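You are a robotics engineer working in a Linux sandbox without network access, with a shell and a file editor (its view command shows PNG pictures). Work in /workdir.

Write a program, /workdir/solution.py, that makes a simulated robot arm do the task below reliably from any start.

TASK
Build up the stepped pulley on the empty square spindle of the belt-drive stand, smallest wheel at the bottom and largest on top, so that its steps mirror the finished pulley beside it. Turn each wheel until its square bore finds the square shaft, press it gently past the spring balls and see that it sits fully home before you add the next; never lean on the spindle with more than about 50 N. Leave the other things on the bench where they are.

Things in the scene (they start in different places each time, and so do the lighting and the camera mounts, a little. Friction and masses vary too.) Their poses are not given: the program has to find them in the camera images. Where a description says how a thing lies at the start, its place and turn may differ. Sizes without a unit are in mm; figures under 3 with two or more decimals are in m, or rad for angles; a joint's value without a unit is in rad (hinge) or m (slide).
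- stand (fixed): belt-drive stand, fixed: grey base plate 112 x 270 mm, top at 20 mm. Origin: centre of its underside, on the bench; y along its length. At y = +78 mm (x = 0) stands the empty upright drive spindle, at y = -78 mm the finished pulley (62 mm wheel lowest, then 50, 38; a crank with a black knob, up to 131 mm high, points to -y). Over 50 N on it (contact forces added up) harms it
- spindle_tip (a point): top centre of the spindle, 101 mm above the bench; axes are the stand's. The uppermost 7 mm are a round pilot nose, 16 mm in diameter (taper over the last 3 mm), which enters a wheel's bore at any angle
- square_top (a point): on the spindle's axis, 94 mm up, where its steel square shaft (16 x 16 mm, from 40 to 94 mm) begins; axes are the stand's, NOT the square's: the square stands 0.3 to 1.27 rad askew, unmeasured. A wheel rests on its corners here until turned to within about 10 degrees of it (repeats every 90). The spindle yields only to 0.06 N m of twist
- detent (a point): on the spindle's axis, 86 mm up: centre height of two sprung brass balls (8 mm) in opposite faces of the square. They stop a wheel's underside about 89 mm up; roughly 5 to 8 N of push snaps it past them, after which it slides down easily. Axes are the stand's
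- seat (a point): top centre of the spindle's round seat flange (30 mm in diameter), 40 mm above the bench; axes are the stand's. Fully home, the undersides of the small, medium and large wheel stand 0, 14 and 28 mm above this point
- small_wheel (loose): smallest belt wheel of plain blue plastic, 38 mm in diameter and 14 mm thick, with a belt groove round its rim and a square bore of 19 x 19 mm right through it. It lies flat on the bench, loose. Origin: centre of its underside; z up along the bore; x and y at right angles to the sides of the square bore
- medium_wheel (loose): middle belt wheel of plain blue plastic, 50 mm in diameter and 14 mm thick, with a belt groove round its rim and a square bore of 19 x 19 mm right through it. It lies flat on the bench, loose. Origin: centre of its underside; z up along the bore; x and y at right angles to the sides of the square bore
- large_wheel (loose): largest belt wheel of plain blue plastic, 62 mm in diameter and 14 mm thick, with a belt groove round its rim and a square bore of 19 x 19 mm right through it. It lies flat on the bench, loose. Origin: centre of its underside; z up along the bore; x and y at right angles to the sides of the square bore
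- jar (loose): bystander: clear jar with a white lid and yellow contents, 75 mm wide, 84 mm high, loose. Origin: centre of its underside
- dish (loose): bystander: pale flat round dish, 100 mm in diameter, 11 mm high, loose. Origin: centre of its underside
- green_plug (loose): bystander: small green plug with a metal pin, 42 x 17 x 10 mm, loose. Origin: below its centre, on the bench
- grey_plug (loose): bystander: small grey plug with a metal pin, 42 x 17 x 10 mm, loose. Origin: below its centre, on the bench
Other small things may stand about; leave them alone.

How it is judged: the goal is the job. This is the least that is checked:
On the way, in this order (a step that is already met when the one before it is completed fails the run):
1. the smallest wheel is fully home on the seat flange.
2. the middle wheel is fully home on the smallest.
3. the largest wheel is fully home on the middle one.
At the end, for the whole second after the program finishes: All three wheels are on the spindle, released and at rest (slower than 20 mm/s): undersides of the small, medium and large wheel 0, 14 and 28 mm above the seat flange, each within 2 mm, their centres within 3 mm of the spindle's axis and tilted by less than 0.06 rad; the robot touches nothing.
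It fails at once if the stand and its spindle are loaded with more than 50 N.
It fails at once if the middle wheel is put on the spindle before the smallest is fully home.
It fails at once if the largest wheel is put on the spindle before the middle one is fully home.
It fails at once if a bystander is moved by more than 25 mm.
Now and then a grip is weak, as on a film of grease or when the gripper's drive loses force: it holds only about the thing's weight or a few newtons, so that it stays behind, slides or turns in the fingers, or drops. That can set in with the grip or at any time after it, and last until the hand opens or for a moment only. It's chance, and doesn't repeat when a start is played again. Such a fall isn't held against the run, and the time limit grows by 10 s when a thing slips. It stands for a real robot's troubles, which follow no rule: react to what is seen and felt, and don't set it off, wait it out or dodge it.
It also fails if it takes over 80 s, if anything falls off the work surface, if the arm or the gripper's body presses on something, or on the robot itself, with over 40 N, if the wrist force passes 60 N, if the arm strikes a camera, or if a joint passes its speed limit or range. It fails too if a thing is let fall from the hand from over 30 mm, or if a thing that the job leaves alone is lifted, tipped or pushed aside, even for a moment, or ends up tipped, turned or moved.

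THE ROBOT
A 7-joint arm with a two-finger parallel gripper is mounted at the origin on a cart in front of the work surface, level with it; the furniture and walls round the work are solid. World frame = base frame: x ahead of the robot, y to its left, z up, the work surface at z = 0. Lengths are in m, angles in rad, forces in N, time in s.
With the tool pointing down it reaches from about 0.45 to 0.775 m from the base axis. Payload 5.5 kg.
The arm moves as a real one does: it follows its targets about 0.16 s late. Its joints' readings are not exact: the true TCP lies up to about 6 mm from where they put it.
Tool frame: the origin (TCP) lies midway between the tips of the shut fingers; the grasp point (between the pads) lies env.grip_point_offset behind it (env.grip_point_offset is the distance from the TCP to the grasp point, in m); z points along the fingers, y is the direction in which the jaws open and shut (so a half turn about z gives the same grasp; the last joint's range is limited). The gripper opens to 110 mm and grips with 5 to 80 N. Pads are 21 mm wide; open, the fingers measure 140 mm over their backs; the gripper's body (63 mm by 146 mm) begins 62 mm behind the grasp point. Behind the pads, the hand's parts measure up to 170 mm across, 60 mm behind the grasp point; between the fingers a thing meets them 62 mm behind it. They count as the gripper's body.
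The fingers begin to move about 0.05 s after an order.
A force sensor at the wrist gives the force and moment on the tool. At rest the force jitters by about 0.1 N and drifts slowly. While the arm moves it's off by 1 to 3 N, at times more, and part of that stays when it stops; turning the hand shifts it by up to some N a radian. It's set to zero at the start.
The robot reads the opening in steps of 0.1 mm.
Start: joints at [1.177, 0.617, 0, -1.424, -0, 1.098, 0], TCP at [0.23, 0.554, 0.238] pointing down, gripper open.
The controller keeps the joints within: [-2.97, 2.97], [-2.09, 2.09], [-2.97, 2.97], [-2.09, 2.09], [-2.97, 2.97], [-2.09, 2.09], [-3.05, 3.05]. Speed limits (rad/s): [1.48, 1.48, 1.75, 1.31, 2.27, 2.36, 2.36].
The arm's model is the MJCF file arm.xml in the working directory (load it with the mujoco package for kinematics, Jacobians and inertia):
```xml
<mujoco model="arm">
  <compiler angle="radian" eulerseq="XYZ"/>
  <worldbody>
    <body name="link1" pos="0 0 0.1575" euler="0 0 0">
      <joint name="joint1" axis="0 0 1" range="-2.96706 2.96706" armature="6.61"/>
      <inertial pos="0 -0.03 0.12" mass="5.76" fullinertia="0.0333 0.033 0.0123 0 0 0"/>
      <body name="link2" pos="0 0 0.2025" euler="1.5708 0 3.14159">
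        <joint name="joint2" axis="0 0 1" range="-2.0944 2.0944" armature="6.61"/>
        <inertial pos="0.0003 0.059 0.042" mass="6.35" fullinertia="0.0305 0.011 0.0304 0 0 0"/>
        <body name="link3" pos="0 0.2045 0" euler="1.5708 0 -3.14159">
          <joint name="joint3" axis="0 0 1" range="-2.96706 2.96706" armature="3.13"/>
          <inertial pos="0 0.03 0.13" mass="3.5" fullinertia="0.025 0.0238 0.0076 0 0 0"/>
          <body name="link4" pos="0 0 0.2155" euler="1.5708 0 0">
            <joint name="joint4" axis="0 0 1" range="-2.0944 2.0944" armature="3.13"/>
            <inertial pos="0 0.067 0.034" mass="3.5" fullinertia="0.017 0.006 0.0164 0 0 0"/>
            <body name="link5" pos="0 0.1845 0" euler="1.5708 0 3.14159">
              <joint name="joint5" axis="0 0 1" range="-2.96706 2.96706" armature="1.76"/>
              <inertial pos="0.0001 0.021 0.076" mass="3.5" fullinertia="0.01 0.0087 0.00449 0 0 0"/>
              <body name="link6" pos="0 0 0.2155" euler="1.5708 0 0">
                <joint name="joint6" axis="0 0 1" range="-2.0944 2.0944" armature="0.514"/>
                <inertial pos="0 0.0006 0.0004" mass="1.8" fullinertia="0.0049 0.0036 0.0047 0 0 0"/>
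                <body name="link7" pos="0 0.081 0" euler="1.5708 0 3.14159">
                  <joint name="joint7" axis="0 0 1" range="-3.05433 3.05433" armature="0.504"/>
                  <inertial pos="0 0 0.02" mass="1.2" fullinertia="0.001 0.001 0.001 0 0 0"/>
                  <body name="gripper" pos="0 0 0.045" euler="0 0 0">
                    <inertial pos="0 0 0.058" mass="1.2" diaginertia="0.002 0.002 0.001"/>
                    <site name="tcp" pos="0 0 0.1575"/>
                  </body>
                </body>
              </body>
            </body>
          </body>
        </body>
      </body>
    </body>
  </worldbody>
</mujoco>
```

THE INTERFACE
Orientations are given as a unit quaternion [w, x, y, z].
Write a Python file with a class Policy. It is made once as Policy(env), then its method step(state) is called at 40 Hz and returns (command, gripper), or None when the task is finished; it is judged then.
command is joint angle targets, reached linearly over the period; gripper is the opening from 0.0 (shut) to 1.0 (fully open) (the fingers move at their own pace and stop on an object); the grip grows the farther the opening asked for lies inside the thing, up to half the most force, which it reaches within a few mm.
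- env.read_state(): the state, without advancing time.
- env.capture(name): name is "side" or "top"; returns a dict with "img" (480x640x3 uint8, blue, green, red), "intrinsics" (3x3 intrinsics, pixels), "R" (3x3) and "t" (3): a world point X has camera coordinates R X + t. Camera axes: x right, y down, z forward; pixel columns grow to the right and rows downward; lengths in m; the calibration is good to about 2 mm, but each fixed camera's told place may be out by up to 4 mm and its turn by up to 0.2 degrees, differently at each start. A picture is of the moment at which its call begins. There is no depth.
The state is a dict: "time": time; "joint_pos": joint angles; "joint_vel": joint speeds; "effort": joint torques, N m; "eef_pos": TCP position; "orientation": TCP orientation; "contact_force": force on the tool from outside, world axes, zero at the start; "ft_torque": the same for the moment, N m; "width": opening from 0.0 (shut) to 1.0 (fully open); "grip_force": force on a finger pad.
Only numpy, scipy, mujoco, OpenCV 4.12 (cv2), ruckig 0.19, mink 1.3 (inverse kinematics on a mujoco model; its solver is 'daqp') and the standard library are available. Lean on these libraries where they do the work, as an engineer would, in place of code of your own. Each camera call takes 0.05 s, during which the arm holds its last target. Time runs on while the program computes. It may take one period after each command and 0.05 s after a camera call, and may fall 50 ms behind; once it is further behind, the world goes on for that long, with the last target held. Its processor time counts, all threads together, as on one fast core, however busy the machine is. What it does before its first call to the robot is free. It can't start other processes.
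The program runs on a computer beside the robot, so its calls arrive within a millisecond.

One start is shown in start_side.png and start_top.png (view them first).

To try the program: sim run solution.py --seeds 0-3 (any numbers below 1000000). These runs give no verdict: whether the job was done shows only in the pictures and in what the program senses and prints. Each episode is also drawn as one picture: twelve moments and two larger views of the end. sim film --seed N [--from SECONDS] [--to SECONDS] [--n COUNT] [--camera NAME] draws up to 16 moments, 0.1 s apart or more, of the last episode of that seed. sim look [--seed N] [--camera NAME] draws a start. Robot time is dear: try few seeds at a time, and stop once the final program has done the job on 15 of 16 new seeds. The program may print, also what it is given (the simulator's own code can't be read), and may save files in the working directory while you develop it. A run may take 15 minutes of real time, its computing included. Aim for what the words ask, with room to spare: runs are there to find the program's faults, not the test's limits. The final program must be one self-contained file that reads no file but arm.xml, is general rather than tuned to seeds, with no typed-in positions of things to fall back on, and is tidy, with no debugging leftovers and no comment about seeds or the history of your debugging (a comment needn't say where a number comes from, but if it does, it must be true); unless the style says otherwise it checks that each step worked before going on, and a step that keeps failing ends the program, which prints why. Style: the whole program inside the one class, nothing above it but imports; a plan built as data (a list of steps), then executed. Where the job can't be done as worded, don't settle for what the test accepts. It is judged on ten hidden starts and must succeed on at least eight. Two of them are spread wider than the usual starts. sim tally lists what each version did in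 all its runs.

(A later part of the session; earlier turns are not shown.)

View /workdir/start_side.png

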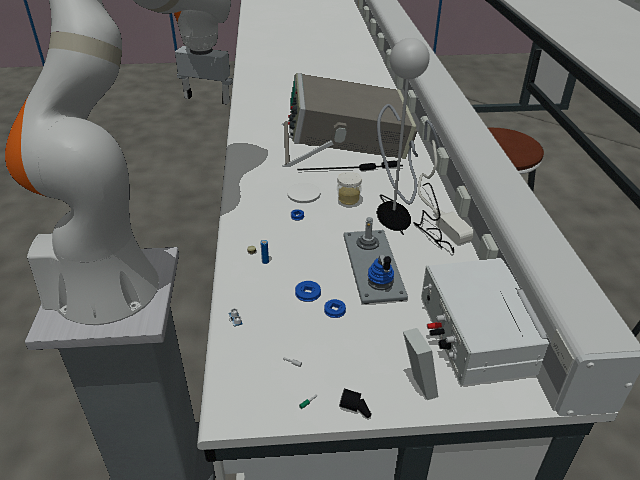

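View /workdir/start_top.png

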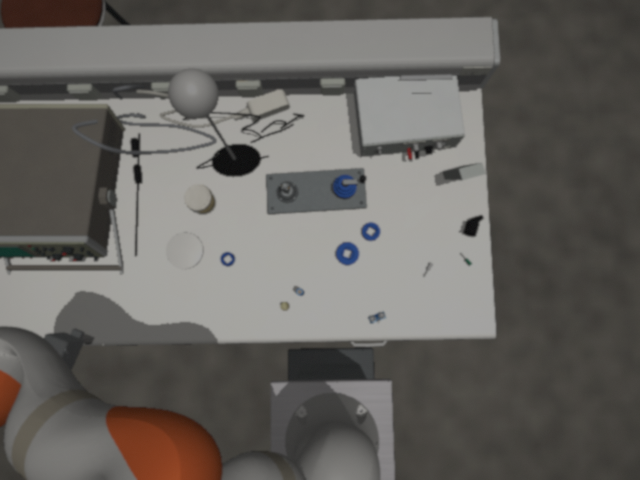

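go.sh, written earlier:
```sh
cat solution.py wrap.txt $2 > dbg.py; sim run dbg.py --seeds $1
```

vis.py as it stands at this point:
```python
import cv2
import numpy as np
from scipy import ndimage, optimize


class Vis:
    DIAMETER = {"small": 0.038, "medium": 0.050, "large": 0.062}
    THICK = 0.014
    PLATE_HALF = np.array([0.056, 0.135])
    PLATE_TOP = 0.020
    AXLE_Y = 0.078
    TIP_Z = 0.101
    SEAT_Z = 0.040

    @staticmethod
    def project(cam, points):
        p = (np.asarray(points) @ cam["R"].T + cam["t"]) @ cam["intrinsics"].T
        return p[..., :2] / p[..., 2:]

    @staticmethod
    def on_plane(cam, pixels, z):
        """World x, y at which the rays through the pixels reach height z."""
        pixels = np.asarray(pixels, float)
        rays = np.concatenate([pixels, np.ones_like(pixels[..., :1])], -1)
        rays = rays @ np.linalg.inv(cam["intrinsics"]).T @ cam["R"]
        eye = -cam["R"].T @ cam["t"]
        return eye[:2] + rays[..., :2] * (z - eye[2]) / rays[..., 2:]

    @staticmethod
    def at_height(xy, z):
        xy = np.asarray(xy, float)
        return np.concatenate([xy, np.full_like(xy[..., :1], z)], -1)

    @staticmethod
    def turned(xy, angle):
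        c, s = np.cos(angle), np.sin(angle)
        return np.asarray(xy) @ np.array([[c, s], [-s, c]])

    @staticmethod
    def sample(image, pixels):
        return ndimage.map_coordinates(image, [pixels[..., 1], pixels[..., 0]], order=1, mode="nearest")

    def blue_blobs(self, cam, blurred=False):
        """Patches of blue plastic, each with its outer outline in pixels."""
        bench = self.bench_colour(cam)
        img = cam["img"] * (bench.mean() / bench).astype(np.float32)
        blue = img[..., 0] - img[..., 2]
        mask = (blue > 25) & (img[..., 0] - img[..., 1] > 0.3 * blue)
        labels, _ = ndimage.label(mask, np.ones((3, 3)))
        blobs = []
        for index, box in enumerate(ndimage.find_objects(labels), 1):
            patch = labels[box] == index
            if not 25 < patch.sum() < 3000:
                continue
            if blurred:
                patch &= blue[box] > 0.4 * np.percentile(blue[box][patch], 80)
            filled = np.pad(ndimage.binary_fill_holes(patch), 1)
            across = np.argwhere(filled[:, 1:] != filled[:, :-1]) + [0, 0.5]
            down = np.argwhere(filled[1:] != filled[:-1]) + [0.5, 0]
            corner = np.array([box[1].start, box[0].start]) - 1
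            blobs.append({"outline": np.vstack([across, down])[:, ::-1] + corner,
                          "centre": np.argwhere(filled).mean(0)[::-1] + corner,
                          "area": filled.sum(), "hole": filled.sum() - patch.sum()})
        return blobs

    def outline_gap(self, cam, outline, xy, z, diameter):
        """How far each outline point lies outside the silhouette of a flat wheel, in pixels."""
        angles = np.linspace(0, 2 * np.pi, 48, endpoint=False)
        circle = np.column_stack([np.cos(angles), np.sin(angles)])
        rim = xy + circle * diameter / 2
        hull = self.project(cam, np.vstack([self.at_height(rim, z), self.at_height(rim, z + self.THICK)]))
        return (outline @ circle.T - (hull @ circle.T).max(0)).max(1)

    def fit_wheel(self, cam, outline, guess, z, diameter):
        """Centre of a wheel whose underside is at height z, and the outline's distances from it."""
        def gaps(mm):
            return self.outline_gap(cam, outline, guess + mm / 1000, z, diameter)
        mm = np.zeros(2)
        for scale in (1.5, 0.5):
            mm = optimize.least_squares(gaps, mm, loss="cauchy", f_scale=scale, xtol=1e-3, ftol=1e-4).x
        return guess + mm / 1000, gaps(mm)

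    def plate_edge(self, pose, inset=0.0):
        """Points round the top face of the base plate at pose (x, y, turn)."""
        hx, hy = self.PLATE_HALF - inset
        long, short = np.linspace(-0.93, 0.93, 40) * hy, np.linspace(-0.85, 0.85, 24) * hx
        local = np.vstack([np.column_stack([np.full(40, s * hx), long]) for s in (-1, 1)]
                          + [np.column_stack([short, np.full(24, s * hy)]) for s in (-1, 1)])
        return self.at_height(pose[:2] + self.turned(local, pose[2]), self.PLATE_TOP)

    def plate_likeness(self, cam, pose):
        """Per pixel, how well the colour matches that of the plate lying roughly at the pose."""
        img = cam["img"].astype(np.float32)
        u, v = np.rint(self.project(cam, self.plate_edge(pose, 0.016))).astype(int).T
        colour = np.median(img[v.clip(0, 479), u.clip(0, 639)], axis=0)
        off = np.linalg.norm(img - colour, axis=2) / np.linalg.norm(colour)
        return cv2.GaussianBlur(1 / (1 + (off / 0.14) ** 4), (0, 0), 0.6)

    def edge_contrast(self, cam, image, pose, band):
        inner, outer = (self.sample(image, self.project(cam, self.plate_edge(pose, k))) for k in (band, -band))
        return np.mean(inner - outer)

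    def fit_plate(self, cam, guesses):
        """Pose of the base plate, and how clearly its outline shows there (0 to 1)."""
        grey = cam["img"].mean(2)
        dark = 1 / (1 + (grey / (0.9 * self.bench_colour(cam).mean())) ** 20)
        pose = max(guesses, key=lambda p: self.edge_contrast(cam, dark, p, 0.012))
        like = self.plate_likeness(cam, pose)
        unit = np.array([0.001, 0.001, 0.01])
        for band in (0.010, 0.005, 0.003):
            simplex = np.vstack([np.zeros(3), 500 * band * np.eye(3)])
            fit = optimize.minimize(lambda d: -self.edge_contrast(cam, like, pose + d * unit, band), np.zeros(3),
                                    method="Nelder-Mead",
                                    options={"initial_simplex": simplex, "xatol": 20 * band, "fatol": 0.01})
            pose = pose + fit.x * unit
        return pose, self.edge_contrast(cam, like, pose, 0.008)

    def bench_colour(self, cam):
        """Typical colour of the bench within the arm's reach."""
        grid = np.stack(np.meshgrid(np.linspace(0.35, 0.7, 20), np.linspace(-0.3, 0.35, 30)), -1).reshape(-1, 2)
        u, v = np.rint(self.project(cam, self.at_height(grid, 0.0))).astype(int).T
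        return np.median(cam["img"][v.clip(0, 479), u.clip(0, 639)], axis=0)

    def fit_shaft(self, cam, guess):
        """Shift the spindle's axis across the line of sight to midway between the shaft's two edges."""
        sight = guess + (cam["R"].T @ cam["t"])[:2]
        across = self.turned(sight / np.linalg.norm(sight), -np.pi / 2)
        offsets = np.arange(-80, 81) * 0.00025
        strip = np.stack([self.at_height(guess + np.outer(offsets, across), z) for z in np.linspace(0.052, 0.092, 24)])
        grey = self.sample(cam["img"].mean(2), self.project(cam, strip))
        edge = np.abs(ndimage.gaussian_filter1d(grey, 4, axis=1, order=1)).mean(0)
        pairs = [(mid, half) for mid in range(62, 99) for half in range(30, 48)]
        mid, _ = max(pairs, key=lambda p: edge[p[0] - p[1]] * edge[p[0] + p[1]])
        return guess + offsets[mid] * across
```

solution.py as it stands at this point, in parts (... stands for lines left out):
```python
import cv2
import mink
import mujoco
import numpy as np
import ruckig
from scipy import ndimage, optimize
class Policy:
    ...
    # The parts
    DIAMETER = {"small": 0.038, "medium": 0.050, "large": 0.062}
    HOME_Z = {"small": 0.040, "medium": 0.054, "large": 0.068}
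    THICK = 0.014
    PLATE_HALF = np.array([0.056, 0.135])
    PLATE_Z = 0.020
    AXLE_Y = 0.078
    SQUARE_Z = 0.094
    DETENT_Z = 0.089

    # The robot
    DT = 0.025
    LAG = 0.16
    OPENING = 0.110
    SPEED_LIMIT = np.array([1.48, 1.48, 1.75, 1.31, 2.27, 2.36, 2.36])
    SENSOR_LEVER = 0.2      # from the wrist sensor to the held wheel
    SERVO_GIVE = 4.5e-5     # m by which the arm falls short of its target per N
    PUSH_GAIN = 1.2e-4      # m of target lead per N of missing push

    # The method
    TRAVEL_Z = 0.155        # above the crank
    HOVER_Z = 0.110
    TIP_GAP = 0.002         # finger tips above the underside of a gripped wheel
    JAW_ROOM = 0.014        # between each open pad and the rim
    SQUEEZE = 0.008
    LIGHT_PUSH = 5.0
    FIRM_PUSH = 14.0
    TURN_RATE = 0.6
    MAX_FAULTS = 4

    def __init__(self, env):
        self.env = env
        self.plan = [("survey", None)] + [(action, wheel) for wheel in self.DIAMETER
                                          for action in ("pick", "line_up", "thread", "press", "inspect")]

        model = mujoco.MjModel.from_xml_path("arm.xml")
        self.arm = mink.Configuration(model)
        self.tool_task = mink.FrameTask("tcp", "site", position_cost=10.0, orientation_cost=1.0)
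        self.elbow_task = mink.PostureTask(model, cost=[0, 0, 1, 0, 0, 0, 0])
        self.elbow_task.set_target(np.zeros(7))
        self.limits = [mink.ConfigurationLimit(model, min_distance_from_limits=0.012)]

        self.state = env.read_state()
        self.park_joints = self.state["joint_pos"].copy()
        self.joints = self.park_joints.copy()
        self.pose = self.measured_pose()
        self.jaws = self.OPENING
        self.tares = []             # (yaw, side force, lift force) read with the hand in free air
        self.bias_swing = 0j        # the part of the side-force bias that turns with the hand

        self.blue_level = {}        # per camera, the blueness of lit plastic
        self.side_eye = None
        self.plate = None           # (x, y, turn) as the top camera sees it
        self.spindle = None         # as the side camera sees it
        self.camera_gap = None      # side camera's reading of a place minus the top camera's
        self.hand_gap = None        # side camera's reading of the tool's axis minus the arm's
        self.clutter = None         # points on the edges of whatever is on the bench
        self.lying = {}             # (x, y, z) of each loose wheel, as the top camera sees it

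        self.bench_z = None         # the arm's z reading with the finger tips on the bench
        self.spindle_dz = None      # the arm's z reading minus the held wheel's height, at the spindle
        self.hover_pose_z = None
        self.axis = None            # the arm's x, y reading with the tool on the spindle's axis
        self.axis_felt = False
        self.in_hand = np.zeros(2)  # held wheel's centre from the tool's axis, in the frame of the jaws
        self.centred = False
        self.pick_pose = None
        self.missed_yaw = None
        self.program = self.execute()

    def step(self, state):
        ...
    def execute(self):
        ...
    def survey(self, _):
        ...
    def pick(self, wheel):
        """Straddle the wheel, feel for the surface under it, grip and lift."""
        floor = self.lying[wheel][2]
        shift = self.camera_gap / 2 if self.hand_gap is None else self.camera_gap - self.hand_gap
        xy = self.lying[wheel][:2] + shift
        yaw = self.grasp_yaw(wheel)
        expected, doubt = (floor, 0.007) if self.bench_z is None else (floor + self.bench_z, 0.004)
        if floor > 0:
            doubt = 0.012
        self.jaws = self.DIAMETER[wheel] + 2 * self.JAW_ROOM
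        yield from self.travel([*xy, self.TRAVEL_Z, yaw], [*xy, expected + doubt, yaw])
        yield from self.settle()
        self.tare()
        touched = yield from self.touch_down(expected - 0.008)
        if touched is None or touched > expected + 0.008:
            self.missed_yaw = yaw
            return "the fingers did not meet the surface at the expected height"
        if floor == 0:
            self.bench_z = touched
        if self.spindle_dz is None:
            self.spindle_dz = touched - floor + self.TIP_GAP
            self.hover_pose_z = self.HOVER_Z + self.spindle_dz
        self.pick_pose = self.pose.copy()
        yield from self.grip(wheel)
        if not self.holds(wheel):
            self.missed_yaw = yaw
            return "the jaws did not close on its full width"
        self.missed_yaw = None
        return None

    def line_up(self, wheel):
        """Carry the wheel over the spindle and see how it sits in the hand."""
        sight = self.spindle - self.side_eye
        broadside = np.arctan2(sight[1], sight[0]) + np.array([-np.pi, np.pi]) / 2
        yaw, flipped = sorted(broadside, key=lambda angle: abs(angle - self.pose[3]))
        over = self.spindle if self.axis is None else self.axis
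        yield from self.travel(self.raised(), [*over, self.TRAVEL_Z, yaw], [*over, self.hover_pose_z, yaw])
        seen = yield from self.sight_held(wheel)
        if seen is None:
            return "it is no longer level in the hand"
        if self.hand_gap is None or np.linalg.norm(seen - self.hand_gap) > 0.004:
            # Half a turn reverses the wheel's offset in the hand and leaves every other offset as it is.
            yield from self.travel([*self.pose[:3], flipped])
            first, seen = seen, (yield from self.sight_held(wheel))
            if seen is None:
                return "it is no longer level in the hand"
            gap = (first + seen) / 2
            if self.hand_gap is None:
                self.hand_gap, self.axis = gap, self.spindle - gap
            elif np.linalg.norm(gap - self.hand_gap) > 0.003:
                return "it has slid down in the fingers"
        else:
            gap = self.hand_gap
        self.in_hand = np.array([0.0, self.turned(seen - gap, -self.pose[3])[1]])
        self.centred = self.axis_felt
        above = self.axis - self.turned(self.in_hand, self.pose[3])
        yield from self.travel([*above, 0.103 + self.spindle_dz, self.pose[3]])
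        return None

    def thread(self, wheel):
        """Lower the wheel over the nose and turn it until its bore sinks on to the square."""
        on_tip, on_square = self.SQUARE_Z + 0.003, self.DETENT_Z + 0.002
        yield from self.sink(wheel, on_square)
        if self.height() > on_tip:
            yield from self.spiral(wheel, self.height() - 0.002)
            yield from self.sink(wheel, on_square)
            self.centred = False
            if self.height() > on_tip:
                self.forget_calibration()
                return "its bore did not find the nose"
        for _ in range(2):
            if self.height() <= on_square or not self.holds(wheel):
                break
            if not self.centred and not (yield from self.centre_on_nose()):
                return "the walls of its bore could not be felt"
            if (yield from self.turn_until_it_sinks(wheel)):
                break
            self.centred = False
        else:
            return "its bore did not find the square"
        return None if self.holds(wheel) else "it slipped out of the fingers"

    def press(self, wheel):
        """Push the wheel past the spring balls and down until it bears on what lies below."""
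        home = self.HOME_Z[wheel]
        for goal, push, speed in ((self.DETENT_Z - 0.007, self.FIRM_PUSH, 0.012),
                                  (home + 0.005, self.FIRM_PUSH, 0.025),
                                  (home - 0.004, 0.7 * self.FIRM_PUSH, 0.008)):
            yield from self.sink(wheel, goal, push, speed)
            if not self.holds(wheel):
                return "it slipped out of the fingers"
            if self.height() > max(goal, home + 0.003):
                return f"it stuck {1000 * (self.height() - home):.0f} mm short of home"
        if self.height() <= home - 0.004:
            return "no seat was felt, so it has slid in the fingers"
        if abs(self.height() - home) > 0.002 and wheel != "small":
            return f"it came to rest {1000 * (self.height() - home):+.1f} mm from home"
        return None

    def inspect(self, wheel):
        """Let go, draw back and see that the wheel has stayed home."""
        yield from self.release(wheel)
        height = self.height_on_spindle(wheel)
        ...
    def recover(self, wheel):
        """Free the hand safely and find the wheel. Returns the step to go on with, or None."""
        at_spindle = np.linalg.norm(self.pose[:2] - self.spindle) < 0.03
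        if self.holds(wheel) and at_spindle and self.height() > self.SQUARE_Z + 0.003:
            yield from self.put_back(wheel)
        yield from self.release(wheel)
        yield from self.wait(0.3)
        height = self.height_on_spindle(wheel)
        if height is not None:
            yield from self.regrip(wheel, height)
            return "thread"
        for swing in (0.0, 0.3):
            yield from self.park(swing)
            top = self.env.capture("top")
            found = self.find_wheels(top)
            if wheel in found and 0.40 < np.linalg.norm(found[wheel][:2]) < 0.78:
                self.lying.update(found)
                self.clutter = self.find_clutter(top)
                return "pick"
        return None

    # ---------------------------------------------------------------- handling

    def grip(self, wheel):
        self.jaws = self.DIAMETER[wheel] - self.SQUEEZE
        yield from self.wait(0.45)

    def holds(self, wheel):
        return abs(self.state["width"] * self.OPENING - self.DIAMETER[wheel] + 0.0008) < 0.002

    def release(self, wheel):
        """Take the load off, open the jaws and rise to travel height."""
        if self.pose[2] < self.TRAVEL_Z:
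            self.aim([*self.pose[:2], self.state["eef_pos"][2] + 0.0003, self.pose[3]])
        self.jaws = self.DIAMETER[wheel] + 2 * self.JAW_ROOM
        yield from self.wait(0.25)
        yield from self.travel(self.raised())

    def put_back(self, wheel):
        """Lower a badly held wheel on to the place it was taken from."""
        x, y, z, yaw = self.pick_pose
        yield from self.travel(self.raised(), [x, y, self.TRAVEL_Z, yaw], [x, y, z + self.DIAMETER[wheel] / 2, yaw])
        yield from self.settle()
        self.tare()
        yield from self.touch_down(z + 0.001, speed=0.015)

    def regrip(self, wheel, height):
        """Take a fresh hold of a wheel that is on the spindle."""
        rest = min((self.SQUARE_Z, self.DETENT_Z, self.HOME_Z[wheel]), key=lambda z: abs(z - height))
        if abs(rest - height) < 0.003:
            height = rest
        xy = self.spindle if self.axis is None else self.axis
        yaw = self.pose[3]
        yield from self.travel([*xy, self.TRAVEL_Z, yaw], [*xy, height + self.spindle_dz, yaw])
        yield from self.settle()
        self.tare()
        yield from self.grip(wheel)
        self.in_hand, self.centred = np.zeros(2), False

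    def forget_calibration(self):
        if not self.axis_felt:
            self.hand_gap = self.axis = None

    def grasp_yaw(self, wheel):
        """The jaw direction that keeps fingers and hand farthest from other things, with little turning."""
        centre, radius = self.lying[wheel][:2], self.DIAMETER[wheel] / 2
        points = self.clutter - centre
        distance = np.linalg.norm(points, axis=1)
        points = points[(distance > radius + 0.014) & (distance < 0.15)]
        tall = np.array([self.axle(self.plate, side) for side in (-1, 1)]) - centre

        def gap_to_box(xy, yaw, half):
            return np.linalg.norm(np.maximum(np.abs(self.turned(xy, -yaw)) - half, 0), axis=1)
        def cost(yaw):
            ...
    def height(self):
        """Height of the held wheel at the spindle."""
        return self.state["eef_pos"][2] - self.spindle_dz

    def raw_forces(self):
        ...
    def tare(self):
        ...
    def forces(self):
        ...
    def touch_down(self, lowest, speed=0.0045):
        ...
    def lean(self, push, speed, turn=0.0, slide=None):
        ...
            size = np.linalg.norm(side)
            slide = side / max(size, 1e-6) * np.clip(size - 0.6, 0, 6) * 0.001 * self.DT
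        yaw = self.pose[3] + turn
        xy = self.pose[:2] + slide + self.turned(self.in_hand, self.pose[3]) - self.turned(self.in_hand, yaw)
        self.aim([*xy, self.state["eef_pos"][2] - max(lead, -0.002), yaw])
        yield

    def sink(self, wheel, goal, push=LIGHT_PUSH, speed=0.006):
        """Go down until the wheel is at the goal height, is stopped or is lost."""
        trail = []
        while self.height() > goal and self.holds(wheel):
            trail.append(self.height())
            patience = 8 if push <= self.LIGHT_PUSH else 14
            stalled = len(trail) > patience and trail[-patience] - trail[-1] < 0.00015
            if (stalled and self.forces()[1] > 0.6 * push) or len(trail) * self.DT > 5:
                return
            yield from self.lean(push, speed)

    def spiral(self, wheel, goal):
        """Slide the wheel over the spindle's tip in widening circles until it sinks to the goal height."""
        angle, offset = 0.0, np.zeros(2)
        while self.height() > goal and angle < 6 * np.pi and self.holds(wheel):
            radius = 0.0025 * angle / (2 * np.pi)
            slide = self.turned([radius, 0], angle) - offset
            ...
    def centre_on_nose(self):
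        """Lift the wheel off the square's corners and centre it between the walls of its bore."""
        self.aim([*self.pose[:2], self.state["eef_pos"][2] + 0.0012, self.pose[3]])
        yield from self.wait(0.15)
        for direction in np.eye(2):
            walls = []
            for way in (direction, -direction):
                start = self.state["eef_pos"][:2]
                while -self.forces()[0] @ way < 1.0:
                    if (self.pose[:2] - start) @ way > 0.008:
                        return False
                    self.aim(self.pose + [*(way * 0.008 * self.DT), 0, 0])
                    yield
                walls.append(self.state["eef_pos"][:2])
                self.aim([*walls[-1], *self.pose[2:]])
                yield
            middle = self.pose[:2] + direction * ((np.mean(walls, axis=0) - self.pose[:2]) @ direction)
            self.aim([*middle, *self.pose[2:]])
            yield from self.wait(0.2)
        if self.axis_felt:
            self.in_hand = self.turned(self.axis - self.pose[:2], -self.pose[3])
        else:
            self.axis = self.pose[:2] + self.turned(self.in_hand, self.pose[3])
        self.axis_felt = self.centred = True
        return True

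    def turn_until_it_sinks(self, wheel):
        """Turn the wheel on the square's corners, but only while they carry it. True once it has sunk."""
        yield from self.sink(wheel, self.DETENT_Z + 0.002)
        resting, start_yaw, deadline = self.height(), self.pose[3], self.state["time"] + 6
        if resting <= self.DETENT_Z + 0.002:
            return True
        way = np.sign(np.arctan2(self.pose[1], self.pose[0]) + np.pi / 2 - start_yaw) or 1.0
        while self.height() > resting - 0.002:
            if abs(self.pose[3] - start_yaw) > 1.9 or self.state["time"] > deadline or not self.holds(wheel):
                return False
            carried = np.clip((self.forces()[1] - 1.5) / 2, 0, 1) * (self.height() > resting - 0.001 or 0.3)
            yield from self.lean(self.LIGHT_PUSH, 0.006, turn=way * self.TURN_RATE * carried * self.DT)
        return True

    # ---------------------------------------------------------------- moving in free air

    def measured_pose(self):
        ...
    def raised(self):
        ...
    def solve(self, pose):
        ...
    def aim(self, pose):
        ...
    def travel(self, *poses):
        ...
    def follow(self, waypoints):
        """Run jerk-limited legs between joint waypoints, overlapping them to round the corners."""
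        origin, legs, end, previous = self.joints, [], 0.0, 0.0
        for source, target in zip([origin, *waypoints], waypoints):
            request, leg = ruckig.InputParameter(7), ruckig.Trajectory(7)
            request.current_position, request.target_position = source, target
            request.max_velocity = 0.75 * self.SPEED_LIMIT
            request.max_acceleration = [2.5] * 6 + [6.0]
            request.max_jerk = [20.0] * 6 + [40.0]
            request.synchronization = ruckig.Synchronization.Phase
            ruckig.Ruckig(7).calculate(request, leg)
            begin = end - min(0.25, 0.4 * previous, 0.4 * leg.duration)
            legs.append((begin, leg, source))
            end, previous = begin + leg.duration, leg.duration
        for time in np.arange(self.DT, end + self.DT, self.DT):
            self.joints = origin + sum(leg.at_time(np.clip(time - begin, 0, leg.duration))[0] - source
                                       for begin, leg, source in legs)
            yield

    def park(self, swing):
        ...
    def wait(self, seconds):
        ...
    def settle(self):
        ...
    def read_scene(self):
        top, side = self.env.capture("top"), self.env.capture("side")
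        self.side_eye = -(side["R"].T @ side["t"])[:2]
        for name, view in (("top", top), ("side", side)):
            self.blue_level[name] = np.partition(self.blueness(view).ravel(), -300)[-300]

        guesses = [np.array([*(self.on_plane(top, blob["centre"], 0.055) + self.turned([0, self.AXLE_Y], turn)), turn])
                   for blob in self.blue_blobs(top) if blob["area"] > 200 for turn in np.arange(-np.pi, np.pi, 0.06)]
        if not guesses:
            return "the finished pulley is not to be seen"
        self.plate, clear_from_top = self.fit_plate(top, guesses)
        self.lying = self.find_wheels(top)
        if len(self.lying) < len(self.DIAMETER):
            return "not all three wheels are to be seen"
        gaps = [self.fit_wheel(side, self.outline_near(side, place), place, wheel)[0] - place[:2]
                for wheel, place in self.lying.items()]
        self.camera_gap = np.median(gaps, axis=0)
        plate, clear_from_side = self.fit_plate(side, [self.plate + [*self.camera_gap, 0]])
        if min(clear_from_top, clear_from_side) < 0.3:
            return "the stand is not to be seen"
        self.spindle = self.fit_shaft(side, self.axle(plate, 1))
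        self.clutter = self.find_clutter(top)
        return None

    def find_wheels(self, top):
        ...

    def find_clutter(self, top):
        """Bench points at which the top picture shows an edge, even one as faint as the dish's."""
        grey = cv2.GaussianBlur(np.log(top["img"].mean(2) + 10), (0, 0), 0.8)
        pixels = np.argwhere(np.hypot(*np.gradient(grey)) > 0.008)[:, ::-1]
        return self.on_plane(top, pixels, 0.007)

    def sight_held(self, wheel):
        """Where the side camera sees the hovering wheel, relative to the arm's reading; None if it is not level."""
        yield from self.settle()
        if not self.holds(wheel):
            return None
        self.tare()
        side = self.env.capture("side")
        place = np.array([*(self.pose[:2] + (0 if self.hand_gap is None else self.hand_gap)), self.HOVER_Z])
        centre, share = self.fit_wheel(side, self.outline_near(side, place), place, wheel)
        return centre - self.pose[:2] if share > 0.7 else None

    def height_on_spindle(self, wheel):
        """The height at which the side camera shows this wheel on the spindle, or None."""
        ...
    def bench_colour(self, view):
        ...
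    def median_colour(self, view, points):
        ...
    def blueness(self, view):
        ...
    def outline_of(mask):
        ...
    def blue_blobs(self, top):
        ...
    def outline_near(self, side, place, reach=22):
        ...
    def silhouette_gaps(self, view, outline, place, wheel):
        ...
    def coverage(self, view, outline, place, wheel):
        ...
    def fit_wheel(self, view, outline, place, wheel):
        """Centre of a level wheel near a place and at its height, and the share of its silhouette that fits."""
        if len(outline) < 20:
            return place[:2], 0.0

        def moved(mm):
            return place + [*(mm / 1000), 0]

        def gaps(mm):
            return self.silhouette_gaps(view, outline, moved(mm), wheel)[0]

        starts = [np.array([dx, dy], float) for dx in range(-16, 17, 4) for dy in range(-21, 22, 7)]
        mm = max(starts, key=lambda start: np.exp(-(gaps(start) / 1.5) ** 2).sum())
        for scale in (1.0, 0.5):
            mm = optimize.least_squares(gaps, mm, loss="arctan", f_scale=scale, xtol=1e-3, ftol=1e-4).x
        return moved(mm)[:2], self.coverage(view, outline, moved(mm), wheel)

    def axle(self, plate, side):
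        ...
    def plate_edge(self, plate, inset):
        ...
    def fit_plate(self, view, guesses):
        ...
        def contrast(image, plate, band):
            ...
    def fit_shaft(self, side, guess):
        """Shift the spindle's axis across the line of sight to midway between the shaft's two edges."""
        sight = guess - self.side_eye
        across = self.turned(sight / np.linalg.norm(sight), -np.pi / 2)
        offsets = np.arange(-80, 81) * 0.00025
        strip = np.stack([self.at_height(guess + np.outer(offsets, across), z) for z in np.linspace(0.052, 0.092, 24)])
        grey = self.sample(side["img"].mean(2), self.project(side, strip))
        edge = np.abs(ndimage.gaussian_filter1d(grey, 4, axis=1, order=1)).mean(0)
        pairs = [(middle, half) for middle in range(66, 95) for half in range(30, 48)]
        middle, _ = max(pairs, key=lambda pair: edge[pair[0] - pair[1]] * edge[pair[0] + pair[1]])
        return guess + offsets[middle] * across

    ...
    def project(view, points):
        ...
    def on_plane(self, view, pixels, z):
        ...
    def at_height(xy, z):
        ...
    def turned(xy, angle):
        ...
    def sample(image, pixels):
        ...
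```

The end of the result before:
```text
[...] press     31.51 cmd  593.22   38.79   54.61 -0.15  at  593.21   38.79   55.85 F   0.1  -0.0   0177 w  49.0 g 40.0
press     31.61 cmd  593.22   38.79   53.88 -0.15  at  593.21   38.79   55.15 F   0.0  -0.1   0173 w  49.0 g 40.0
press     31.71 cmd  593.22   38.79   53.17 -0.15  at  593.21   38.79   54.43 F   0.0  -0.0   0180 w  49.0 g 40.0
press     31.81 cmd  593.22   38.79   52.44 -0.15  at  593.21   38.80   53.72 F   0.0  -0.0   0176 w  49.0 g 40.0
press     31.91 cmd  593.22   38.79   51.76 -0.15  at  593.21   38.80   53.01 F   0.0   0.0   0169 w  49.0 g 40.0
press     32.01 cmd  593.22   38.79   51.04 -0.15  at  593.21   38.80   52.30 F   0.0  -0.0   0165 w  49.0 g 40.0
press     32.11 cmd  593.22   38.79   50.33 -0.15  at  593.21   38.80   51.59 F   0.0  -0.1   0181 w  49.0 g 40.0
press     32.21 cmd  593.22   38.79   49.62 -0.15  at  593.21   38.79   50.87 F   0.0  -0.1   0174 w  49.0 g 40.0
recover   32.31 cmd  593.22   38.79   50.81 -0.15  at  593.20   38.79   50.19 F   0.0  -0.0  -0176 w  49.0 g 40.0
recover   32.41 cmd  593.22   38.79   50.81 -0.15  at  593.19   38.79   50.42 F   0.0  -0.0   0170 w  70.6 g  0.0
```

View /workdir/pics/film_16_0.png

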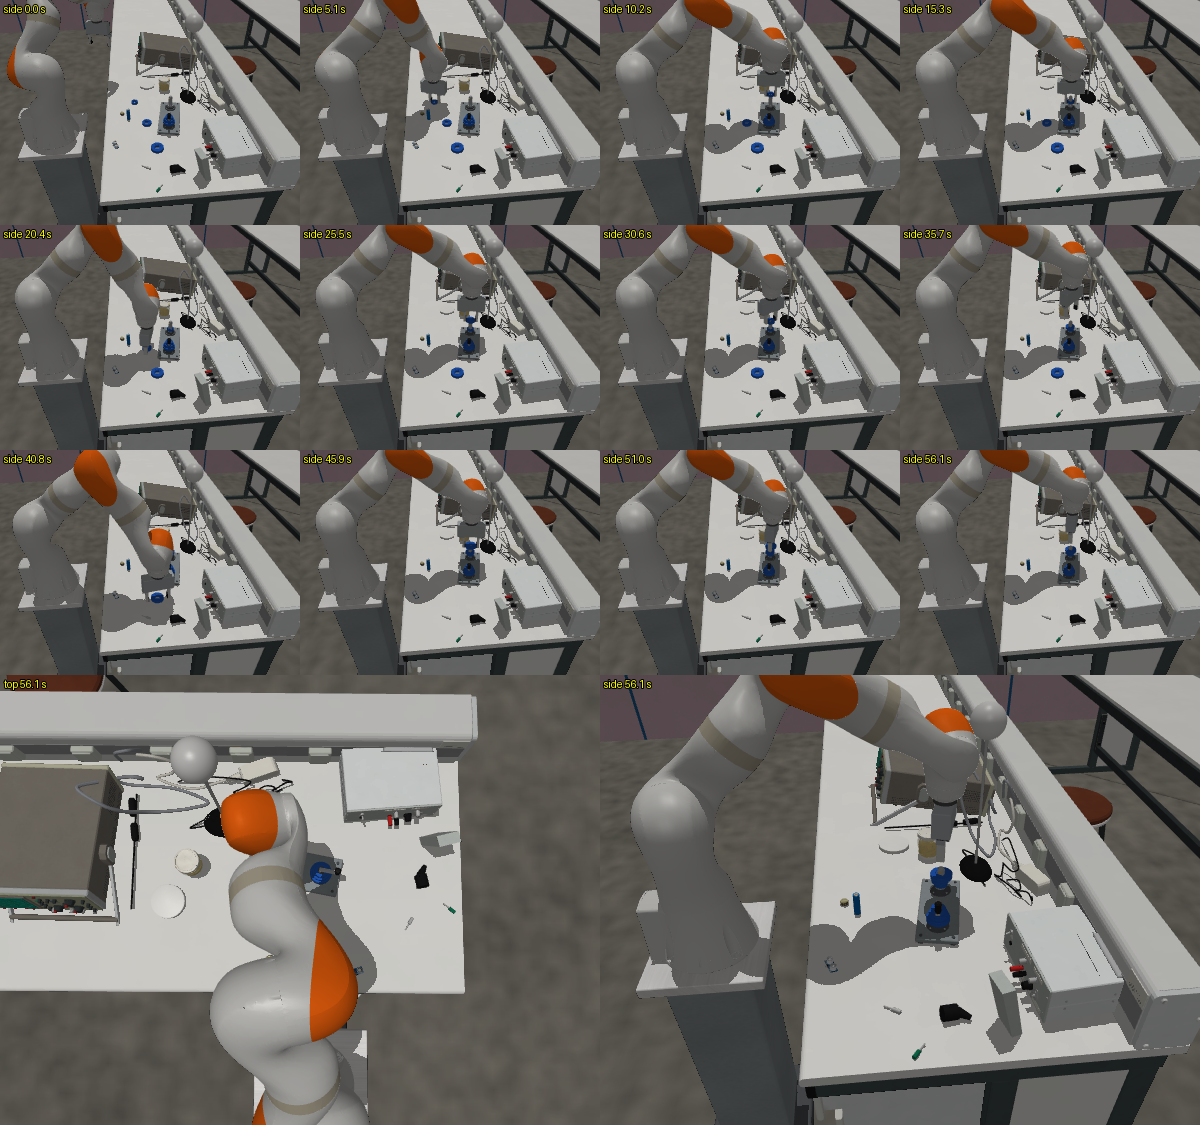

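```bash
cd /workdir; cat > ed.py <<'E'
import re
def load(): return open('/workdir/solution.py').read()
def setfn(s,name,new):
    m=re.search(r'    def %s\(.*?(?=\n    def |\n    # ---|\n    @static|\Z)'%name,s,re.S); assert m,name
    return s[:m.start()]+new.strip('\n')+'\n'+s[m.end():]
def rep(s,a,b):
    assert s.count(a)==1,(a,s.count(a)); return s.replace(a,b)
def save(s): open('/workdir/solution.py','w').write(s)
E
python - <<'E'
from ed import *
s=load()
s=rep(s,"    SQUARE_Z = 0.094\n","    TIP_Z = 0.101\n    SQUARE_Z = 0.094\n")
s=rep(s,"    HOVER_Z = 0.110\n","    HOVER_Z = 0.130         # where the held wheel is looked at; clears the spindle even if it hangs askew\n    ENGAGED_Z = 0.091       # a wheel lower than this has found the square\n")
s=rep(s,"        self.hover_pose_z = None\n","")
s=rep(s,"        self.centred = False\n        self.pick","        self.sag = 0.0              # how far it has slid down in the fingers\n        self.centred = False\n        self.pick")
s=rep(s,"""            self.hover_pose_z = self.HOVER_Z + self.spindle_dz
""","")
s=rep(s,"""        yield from self.grip(wheel)
        if not self.holds(wheel):
            self.missed_yaw = yaw
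            return "the jaws did not close on its full width"
        self.missed_yaw = None
        return None
""","""        self.sag = 0.0
        for _ in range(2):
            self.jaws = self.DIAMETER[wheel] - self.SQUEEZE
            yield from self.wait(0.45)
            if self.holds_firmly(wheel):
                self.missed_yaw = None
                return None
            self.jaws = self.DIAMETER[wheel] + 2 * self.JAW_ROOM
            yield from self.wait(0.35)
        self.missed_yaw = yaw
        return "the jaws did not get a firm grip on its full width"
""")
s=setfn(s,'line_up','''
    def line_up(self, wheel):
        """Carry the wheel over the spindle, see how it sits in the hand, and bring it above the nose.

        It is looked at twice, half a turn apart: that reverses its offset from the tool's axis, and leaves
        the errors of arm and camera, and any sag in the fingers, as they are.
        """
        sight = np.append(self.spindle, self.HOVER_Z) - self.side_eye
        broadside = np.arctan2(sight[1], sight[0]) + np.array([-np.pi, np.pi]) / 2
        yaw, flipped = sorted(broadside, key=lambda angle: abs(angle - self.pose[3]))
        over, z = self.spindle if self.axis is None else self.axis, self.HOVER_Z + self.spindle_dz
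        looks = []
        for route in ([self.raised(), [*over, self.TRAVEL_Z, yaw], [*over, z, yaw]], [[*over, z, flipped]]):
            yield from self.travel(*route)
            yield from self.settle()
            self.tare()
            if not self.holds(wheel):
                return "it slipped out of the fingers"
            looks.append(self.sight_held(wheel))
            if looks[-1] is None:
                return "it is no longer level in the fingers"

        gap = np.mean(looks, axis=0)
        if self.hand_gap is not None:
            self.sag = max((gap - self.hand_gap) @ sight[:2] * sight[2] / (sight[:2] @ sight[:2]), 0.0)
        if self.sag > 0.005:
            return "it has slid down in the fingers"
        if self.sag == 0:
            self.hand_gap = gap
        if not self.axis_felt:
            self.axis = self.spindle - self.hand_gap
        self.in_hand = np.array([0.0, self.turned(looks[1] - gap, -flipped)[1]])
        self.centred = self.axis_felt
        above = self.axis - self.turned(self.in_hand, flipped)
        yield from self.travel([*above, self.TIP_Z + 0.006 + self.spindle_dz + self.sag, flipped])
        return None
''')
s=setfn(s,'thread','''
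    def thread(self, wheel):
        """Lower the wheel over the nose and turn it until its bore sinks on to the square."""
        yield from self.sink(wheel, self.TIP_Z + 0.001, speed=0.010)
        for _ in range(4):
            yield from self.sink(wheel, self.ENGAGED_Z)
            if not self.holds(wheel):
                return "it slipped out of the fingers"
            resting = self.height()
            if resting <= self.ENGAGED_Z:
                return None
            if self.centred and resting < self.SQUARE_Z + 0.0025:
                if (yield from self.turn_until_it_sinks(wheel)):
                    return None
                self.centred = False
                return "its bore did not find the square"
            if (yield from self.centre_on_nose()):
                yield from self.sink(wheel, self.ENGAGED_Z)
                self.sag += max(self.height() - self.SQUARE_Z, 0.0)
            elif resting < self.TIP_Z - 0.003:
                return "the walls of its bore could not be felt"
            else:
                self.sag += max(resting - self.TIP_Z, 0.0)
                self.centred = False
                if not (yield from self.spiral(wheel)):
                    break
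        return "its bore did not find the nose"
''')
s=setfn(s,'press','''
    def press(self, wheel):
        """Push the wheel past the spring balls and down until it bears on what lies below."""
        home = self.HOME_Z[wheel]
        for goal, push, speed in ((self.DETENT_Z - 0.007, self.FIRM_PUSH, 0.012),
                                  (home + 0.007, self.FIRM_PUSH, 0.022),
                                  (home - 0.003, self.SEAT_PUSH, 0.007)):
            yield from self.sink(wheel, goal, push, speed)
            if not self.holds_firmly(wheel):
                return "the grip gave way"
            if self.height() > max(goal, home + 0.0025):
                return f"it stopped {1000 * (self.height() - home):.0f} mm short of home"
        if self.height() <= home - 0.003 or self.forces()[1] < self.SEAT_PUSH / 2:
            return "no seat was felt, so it has slid in the fingers"
        return None
''')
s=rep(s,"    FIRM_PUSH = 14.0\n","    SEAT_PUSH = 9.0\n    FIRM_PUSH = 14.0\n")
s=rep(s,"""        at_spindle = np.linalg.norm(self.pose[:2] - self.spindle) < 0.03
        if self.holds(wheel) and at_spindle and self.height() > self.SQUARE_Z + 0.003:
""","""        laden = self.state["width"] * self.OPENING > self.jaws + 0.002
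        if laden and self.height() > self.SQUARE_Z + 0.003:
""")
s=rep(s,"""    def grip(self, wheel):
        self.jaws = self.DIAMETER[wheel] - self.SQUEEZE
        yield from self.wait(0.45)

""","")
s=rep(s,"    def release(self","""    def holds_firmly(self, wheel):
        return self.holds(wheel) and self.state["grip_force"] > 20

    def release(self""")
s=setfn(s,'regrip','''
    def regrip(self, wheel, height):
        """Take a fresh hold of a wheel that is on the spindle, closing slowly and giving way to it."""
        rest = min((self.SQUARE_Z, self.DETENT_Z, self.HOME_Z[wheel]), key=lambda z: abs(z - height))
        if abs(rest - height) < 0.003:
            height = rest
        xy = self.spindle if self.axis is None else self.axis
        yaw = self.pose[3]
        yield from self.travel([*xy, self.TRAVEL_Z, yaw], [*xy, height + self.spindle_dz, yaw])
        yield from self.settle()
        self.tare()
        self.in_hand, self.sag, self.centred = np.zeros(2), 0.0, False
        shut, deadline = self.DIAMETER[wheel] - self.SQUEEZE, self.state["time"] + 5
        while self.jaws > shut and self.state["time"] < deadline:
            if np.linalg.norm(self.forces()[0]) < 3:
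                near = self.jaws < self.DIAMETER[wheel] + (0.008 if self.axis_felt else 0.020)
                self.jaws = max(self.jaws - (0.0004 if near else 0.002), shut)
            self.aim(self.pose + [*self.give_way(), 0, 0])
            yield
        self.jaws = shut
        yield from self.wait(0.1)
''')
s=re.sub(r"    def forget_calibration.*?None\n\n","",s,flags=re.S,count=1)
s=rep(s,'return self.state["eef_pos"][2] - self.spindle_dz','return self.state["eef_pos"][2] - self.spindle_dz - self.sag')
s=rep(s,'''        """Height of the held wheel at the spindle."""''','''        """Height of the held wheel."""''')
s=setfn(s,'lean','''
    def give_way(self):
        """This period's sideways step in the direction of the side force."""
        side = self.forces()[0]
        size = np.linalg.norm(side)
        return side / max(size, 1e-6) * np.clip(size - 0.6, 0, 6) * self.YIELD_RATE * self.DT

    def lean(self, push, speed, slide, turn=0.0):
        """One period of bearing down with a set force while sliding, and turning about the wheel's centre.

        The target leads the measured height by a distance that shrinks as the force builds up, so the arm
        sinks at the given speed in free air and stops by itself on contact.
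        """
        lift = self.forces()[1]
        lead = self.SERVO_GIVE * lift + speed * self.LAG * min(1 - lift / push, 1.0)
        yaw = self.pose[3] + turn
        xy = self.pose[:2] + slide + self.turned(self.in_hand, self.pose[3]) - self.turned(self.in_hand, yaw)
        self.aim([*xy, self.state["eef_pos"][2] - max(lead, -0.002), yaw])
        yield
''')
s=rep(s,"    PUSH_GAIN = 1.2e-4      # m of target lead per N of missing push\n","")
s=rep(s,"    TURN_RATE = 0.6\n","    TURN_RATE = 0.6\n    YIELD_RATE = 0.001      # m/s per N of side force\n")
s=setfn(s,'sink','''
    def sink(self, wheel, goal, push=LIGHT_PUSH, speed=0.006):
        """Go down until the wheel is at the goal height, is stopped, or is not held well enough for the push."""
        held, patience = (self.holds, 6) if push <= self.LIGHT_PUSH else (self.holds_firmly, 12)
        trail = []
        while self.height() > goal and held(wheel):
            trail.append(self.height())
            stalled = len(trail) > patience and trail[-patience] - trail[-1] < 0.00015
            if (stalled and self.forces()[1] > 0.6 * push) or len(trail) * self.DT > 5:
                return
            yield from self.lean(push, speed, self.give_way())
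''')
s=setfn(s,'spiral','''
    def spiral(self, wheel):
        """Slide the wheel over the spindle's tip in widening circles. True once the nose has entered its bore."""
        yield from self.sink(wheel, self.ENGAGED_Z)
        goal, angle, offset = self.height() - 0.002, 0.0, np.zeros(2)
        for _ in range(round(8 / self.DT)):
            side, lift = self.forces()
            if self.height() < goal or np.linalg.norm(side) > 8:
                return True
            if angle > 6 * np.pi or not self.holds(wheel):
                break
            radius = 0.003 * angle / (2 * np.pi)
            slide = self.turned([radius, 0], angle) - offset
            offset += slide
            if lift > 1.5:
                angle += 0.014 * self.DT / max(radius, 0.002)
            yield from self.lean(self.LIGHT_PUSH, 0.006, slide)
        return False
''')
s=rep(s,'''"""Lift the wheel off the square's corners and centre it between the walls of its bore."""
        self.aim([*self.pose[:2], self.state["eef_pos"][2] + 0.0012, self.pose[3]])
''','''"""Lift the wheel a little and centre the nose between the walls of its bore. False if there are none."""
        lifted = [*self.pose[:2], self.state["eef_pos"][2] + 0.0012, self.pose[3]]
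        self.aim(lifted)
''')
s=rep(s,"""> 0.008:
                        return False""","""> 0.008:
                        yield from self.travel(lifted)
                        return False""")
s=setfn(s,'turn_until_it_sinks','''
    def turn_until_it_sinks(self, wheel):
        """Turn the wheel on the square's corners, but only while they carry it. True once it has sunk."""
        resting, start_yaw, deadline = self.height(), self.pose[3], self.state["time"] + 6
        way = 1.0 if start_yaw < np.arctan2(self.pose[1], self.pose[0]) + np.pi / 2 else -1.0
        while self.height() > resting - 0.002:
            if abs(self.pose[3] - start_yaw) > 1.9 or self.state["time"] > deadline or not self.holds(wheel):
                return False
            carried = np.clip((self.forces()[1] - 1.5) / 2, 0, 1)
            yield from self.lean(self.LIGHT_PUSH, 0.006, self.give_way(), way * self.TURN_RATE * carried * self.DT)
        return True
''')
s=setfn(s,'sight_held','''
    def sight_held(self, wheel):
        """Where the side camera sees the hovering wheel, relative to the arm's reading; None if it is not level."""
        side = self.env.capture("side")
        place = np.array([*(self.pose[:2] + (0 if self.hand_gap is None else self.hand_gap)), self.HOVER_Z])
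        centre, share = self.fit_wheel(side, self.outline_near(side, place, reach=26), place, wheel)
        return centre - self.pose[:2] if share > 0.7 else None
''')
s=rep(s,"range(-21, 22, 7)","range(-28, 29, 7)")
s=rep(s,'''-(side["R"].T @ side["t"])[:2]''','''-side["R"].T @ side["t"]''')
s=rep(s,"sight = guess - self.side_eye","sight = guess - self.side_eye[:2]")
s=rep(s,"0.75 * self.SPEED_LIMIT","0.8 * self.SPEED_LIMIT")
s=rep(s,"[2.5] * 6 + [6.0]","[2.5] * 6 + [8.0]"); s=rep(s,"[20.0] * 6 + [40.0]","[20.0] * 6 + [60.0]")
save(s)
w=open('wrap.txt').read()
w=w.replace("'sight_held',","'regrip',").replace("gap {m(s.hand_gap)}","gap {m(s.hand_gap)} sag {m(s.sag)} sh {s.share}").replace("if n in('press','thread')","if n in('press','thread','regrip','spiral')").replace("    def step","""    def sight_held(s,w):
        r=super().sight_held(w)
        if r is None: print('share',s.share)
        return r
    def step""")
open('wrap.txt','w').write(w)
E
sh go.sh 2-5
```

```text
seed 2: ran (56.93 s, 0.15 s of it while the program computed)
  peaks (forces smoothed over 0.04 s; joint_speed as a share of its limit): {'wrist_N': 11.67, 'joint_speed': 0.8}
  printed:
    logs/4150.pkl
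     10.4  | touch_d 2.1s -1.1 | pick 5.1s w 36.8 | line_up 5.3s e [0.  7.6] gap [ 3.1 13.9] sag 0.0 sh 1.0
     23.8  | centre_ 2.8s daxis [0.9 3.3] e [0.  7.6] | turn_un 1.1s turned 0.46 | thread 7.8s h 90.9 peak lift 6.6 side 5.1 | press 4.7s h 39.1 peak lift 12.0 side 4.0 | inspect 0.9s seen 41.5
     32.4  | touch_d 1.3s -1.3 | pick 3.7s w 48.8 | line_up 5.0s e [0.  3.4] gap [ 3.1 13.9] sag 2.5 sh 1.0
     40.3  | thread 3.0s h 90.9 peak lift 0.5 side 0.3 | press 4.0s h 53.3 peak lift 11.6 side 3.2 | inspect 0.9s seen 55.0
     48.9  | touch_d 1.2s -1.2 | pick 3.6s w 60.9 | line_up 5.0s e [ 0.  -0.4] gap [ 3.1 13.9] sag 0.1 sh 1.0
     55.6  | thread 3.0s h 90.9 peak lift 0.4 side 0.1 | press 2.8s h 67.2 peak lift 12.2 side 3.3 | inspect 0.9s seen 67.5
    All three wheels are home after 55.6 s.
seed 3: ran (55.02 s, 0.14 s of it while the program computed)
  peaks (forces smoothed over 0.04 s; joint_speed as a share of its limit): {'wrist_N': 12.05, 'joint_speed': 0.8}
  printed:
    logs/4166.pkl
     10.3  | touch_d 2.2s -1.2 | pick 5.1s w 37.0 | line_up 5.2s e [0.  0.8] gap [2.1 0.2] sag 0.0 sh 1.0
     22.2  | centre_ 2.7s daxis [0.3 1.1] e [0.  0.8] | turn_un 0.7s turned 0.15 | thread 6.6s h 90.8 peak lift 5.6 side 4.5 | press 4.3s h 39.3 peak lift 12.7 side 4.0 | inspect 0.9s seen 40.0
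     30.8  | touch_d 1.3s -1.3 | pick 3.6s w 48.8 | line_up 4.9s e [0.  1.8] gap [2.1 0.2] sag 0.0 sh 1.0
     39.8  | turn_un 1.9s turned -0.90 | thread 4.6s h 91.1 peak lift 6.0 side 1.5 | press 3.6s h 53.3 peak lift 12.3 side 3.4 | inspect 0.9s seen 49.0
    39.8 s, medium wheel, inspect: the camera does not show it at home.
     42.9  | regrip 2.5s h 49.0 peak lift 4.0 side 0.6 | recover 3.1s 
    42.9 s, medium wheel, press: no seat was felt, so it has slid in the fingers.
     46.5  | thread 0.0s  | press 0.0s  | regrip 2.4s h 49.0 peak lift 3.3 side 0.5 | recover 3.6s 
    46.5 s, medium wheel, press: no seat was felt, so it has slid in the fingers.
     50.1  | thread 0.0s  | press 0.0s  | regrip 2.4s h 49.0 peak lift 3.5 side 0.5 | recover 3.6s 
    50.1 s, medium wheel, press: no seat was felt, so it has slid in the fingers.
     53.7  | thread 0.0s  | press 0.0s  | regrip 2.4s h 49.0 peak lift 3.8 side 0.5 | recover 3.6s 
    53.7 s, medium wheel, press: no seat was felt, so it has slid in the fingers.
    Stopped: the medium wheel has failed 5 times.
seed 4: ran (57.34 s, 0.14 s of it while the program computed)
  peaks (forces smoothed over 0.04 s; joint_speed as a share of its limit): {'wrist_N': 12.22, 'joint_speed': 0.8}
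  printed:
    logs/30215.pkl
     10.5  | touch_d 2.2s -1.3 | pick 5.5s w 36.8 | line_up 5.0s e [ 0.  -1.8] gap [-1.1  3.8] sag 0.0 sh 1.0
     21.7  | centre_ 2.5s daxis [0.3 1.7] e [ 0.  -1.8] | thread 5.9s h 90.9 peak lift 5.3 side 4.7 | press 4.3s h 39.5 peak lift 11.3 side 2.7 | inspect 0.9s seen 42.0
     31.1  | touch_d 1.2s -1.0 | pick 3.9s w 48.8 | line_up 5.6s e [ 0.  -1.4] gap [-1.1  3.8] sag 0.0 sh 1.0
     39.6  | turn_un 1.4s turned 0.58 | thread 4.0s h 91.3 peak lift 6.8 side 1.6 | press 3.6s h 53.5 peak lift 12.2 side 3.1 | inspect 0.9s seen 49.0
    39.6 s, medium wheel, inspect: the camera does not show it at home.
     42.7  | regrip 2.4s h 49.0 peak lift 3.4 side 1.1 | recover 3.1s 
    42.7 s, medium wheel, press: no seat was felt, so it has slid in the fingers.
     46.3  | thread 0.0s  | press 0.0s  | regrip 2.4s h 54.0 peak lift 2.9 side 1.0 | recover 3.6s 
     47.5  | thread 0.0s  | press 0.3s h 53.9 peak lift 12.6 side 3.7 | inspect 0.9s seen 49.0
    47.5 s, medium wheel, inspect: the camera does not show it at home.
     50.5  | regrip 2.4s h 54.0 peak lift 2.7 side 0.9 | recover 3.0s 
     51.7  | thread 0.0s  | press 0.3s h 53.9 peak lift 12.8 side 3.7 | inspect 0.9s seen 49.0
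    51.7 s, medium wheel, inspect: the camera does not show it at home.
     54.8  | regrip 2.4s h 54.0 peak lift 3.5 side 0.9 | recover 3.0s 
     56.0  | thread 0.0s  | press 0.3s h 53.9 peak lift 12.7 side 3.8 | inspect 0.9s seen 49.0
    56.0 s, medium wheel, inspect: the camera does not show it at home.
    Stopped: the medium wheel has failed 5 times.
seed 5: stopped at 90.00 s: out of time (90.0 s, 0.67 s of it while the program computed)
  peaks (forces smoothed over 0.04 s; joint_speed as a share of its limit): {'wrist_N': 13.96, 'joint_speed': 0.8}
  printed:
    logs/61688.pkl
     10.6  | touch_d 2.2s -1.3 | pick 5.5s w 36.8 | line_up 5.1s e [0.  5.6] gap [-2.  11.5] sag 0.0 sh 1.0
    18.8 s, small wheel, thread: the walls of its bore could not be felt.
     26.8  | centre_ 2.6s daxis [0. 0.] e [0.  5.6] | spiral 1.1s h 97.4 peak lift 4.9 side 7.7 | centre_ 2.2s daxis [0. 0.] e [0.  5.6] | thread 8.2s h 98.9 peak lift 6.8 side 8.8 | touch_d 1.2s None | recover 8.0s 
     36.2  | touch_d 1.2s -1.3 | pick 4.4s w 37.1 | line_up 5.0s e [ 0.  -3.7] gap [-2.  11.5] sag 0.2 sh 1.0
    40.6 s, small wheel, press: it stopped 46 mm short of home.
     44.6  | thread 3.4s h 91.0 peak lift 2.2 side 0.8 | press 1.1s h 86.4 peak lift 14.7 side 2.1 | regrip 2.9s h 94.0 peak lift 3.2 side 0.5 | recover 4.0s 
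     53.7  | centre_ 1.3s daxis [0. 0.] e [0. 0.] | turn_un 2.1s turned 1.00 | thread 4.2s h 91.2 peak lift 5.3 side 4.7 | press 3.9s h 42.3 peak lift 9.2 side 4.8 | inspect 1.0s seen 42.5
     62.6  | touch_d 1.2s -1.0 | pick 3.8s w 48.8 | line_up 5.2s e [0.  2.3] gap [-2.  11.5] sag 0.2 sh 1.0
     78.7  | centre_ 1.5s daxis [0. 0.] e [0.  2.3] | spiral 2.0s h 97.7 peak lift 7.5 side 2.0 | centre_ 2.5s daxis [0. 0.] e [-0.5  7.8] | turn_un 2.5s turned -1.23 | thread 11.7s h 91.0 peak lift 7.5 side 5.1 | press 3.5s h 53.3 peak lift 12.6 side 3.2 | inspect 0.9s seen 49.0
    78.7 s, medium wheel, inspect: the camera does not show it at home.
     82.9  | regrip 3.5s h 49.0 peak lift 3.8 side 8.9 | recover 4.1s 
    82.9 s, medium wheel, press: no seat was felt, so it has slid in the fingers.
     87.8  | thread 0.0s  | press 0.0s  | regrip 3.6s h 49.0 peak lift 3.3 side 7.4 | recover 4.9s 
    87.8 s, medium wheel, press: no seat was felt, so it has slid in the fingers.
seed 2 drawn, picture: /workdir/pics/film_20_2.png
seed 3 drawn, picture: /workdir/pics/film_20_3.png
seed 4 drawn, picture: /workdir/pics/film_20_4.png
seed 5 drawn, picture: /workdir/pics/film_20_5.png
4 run
```

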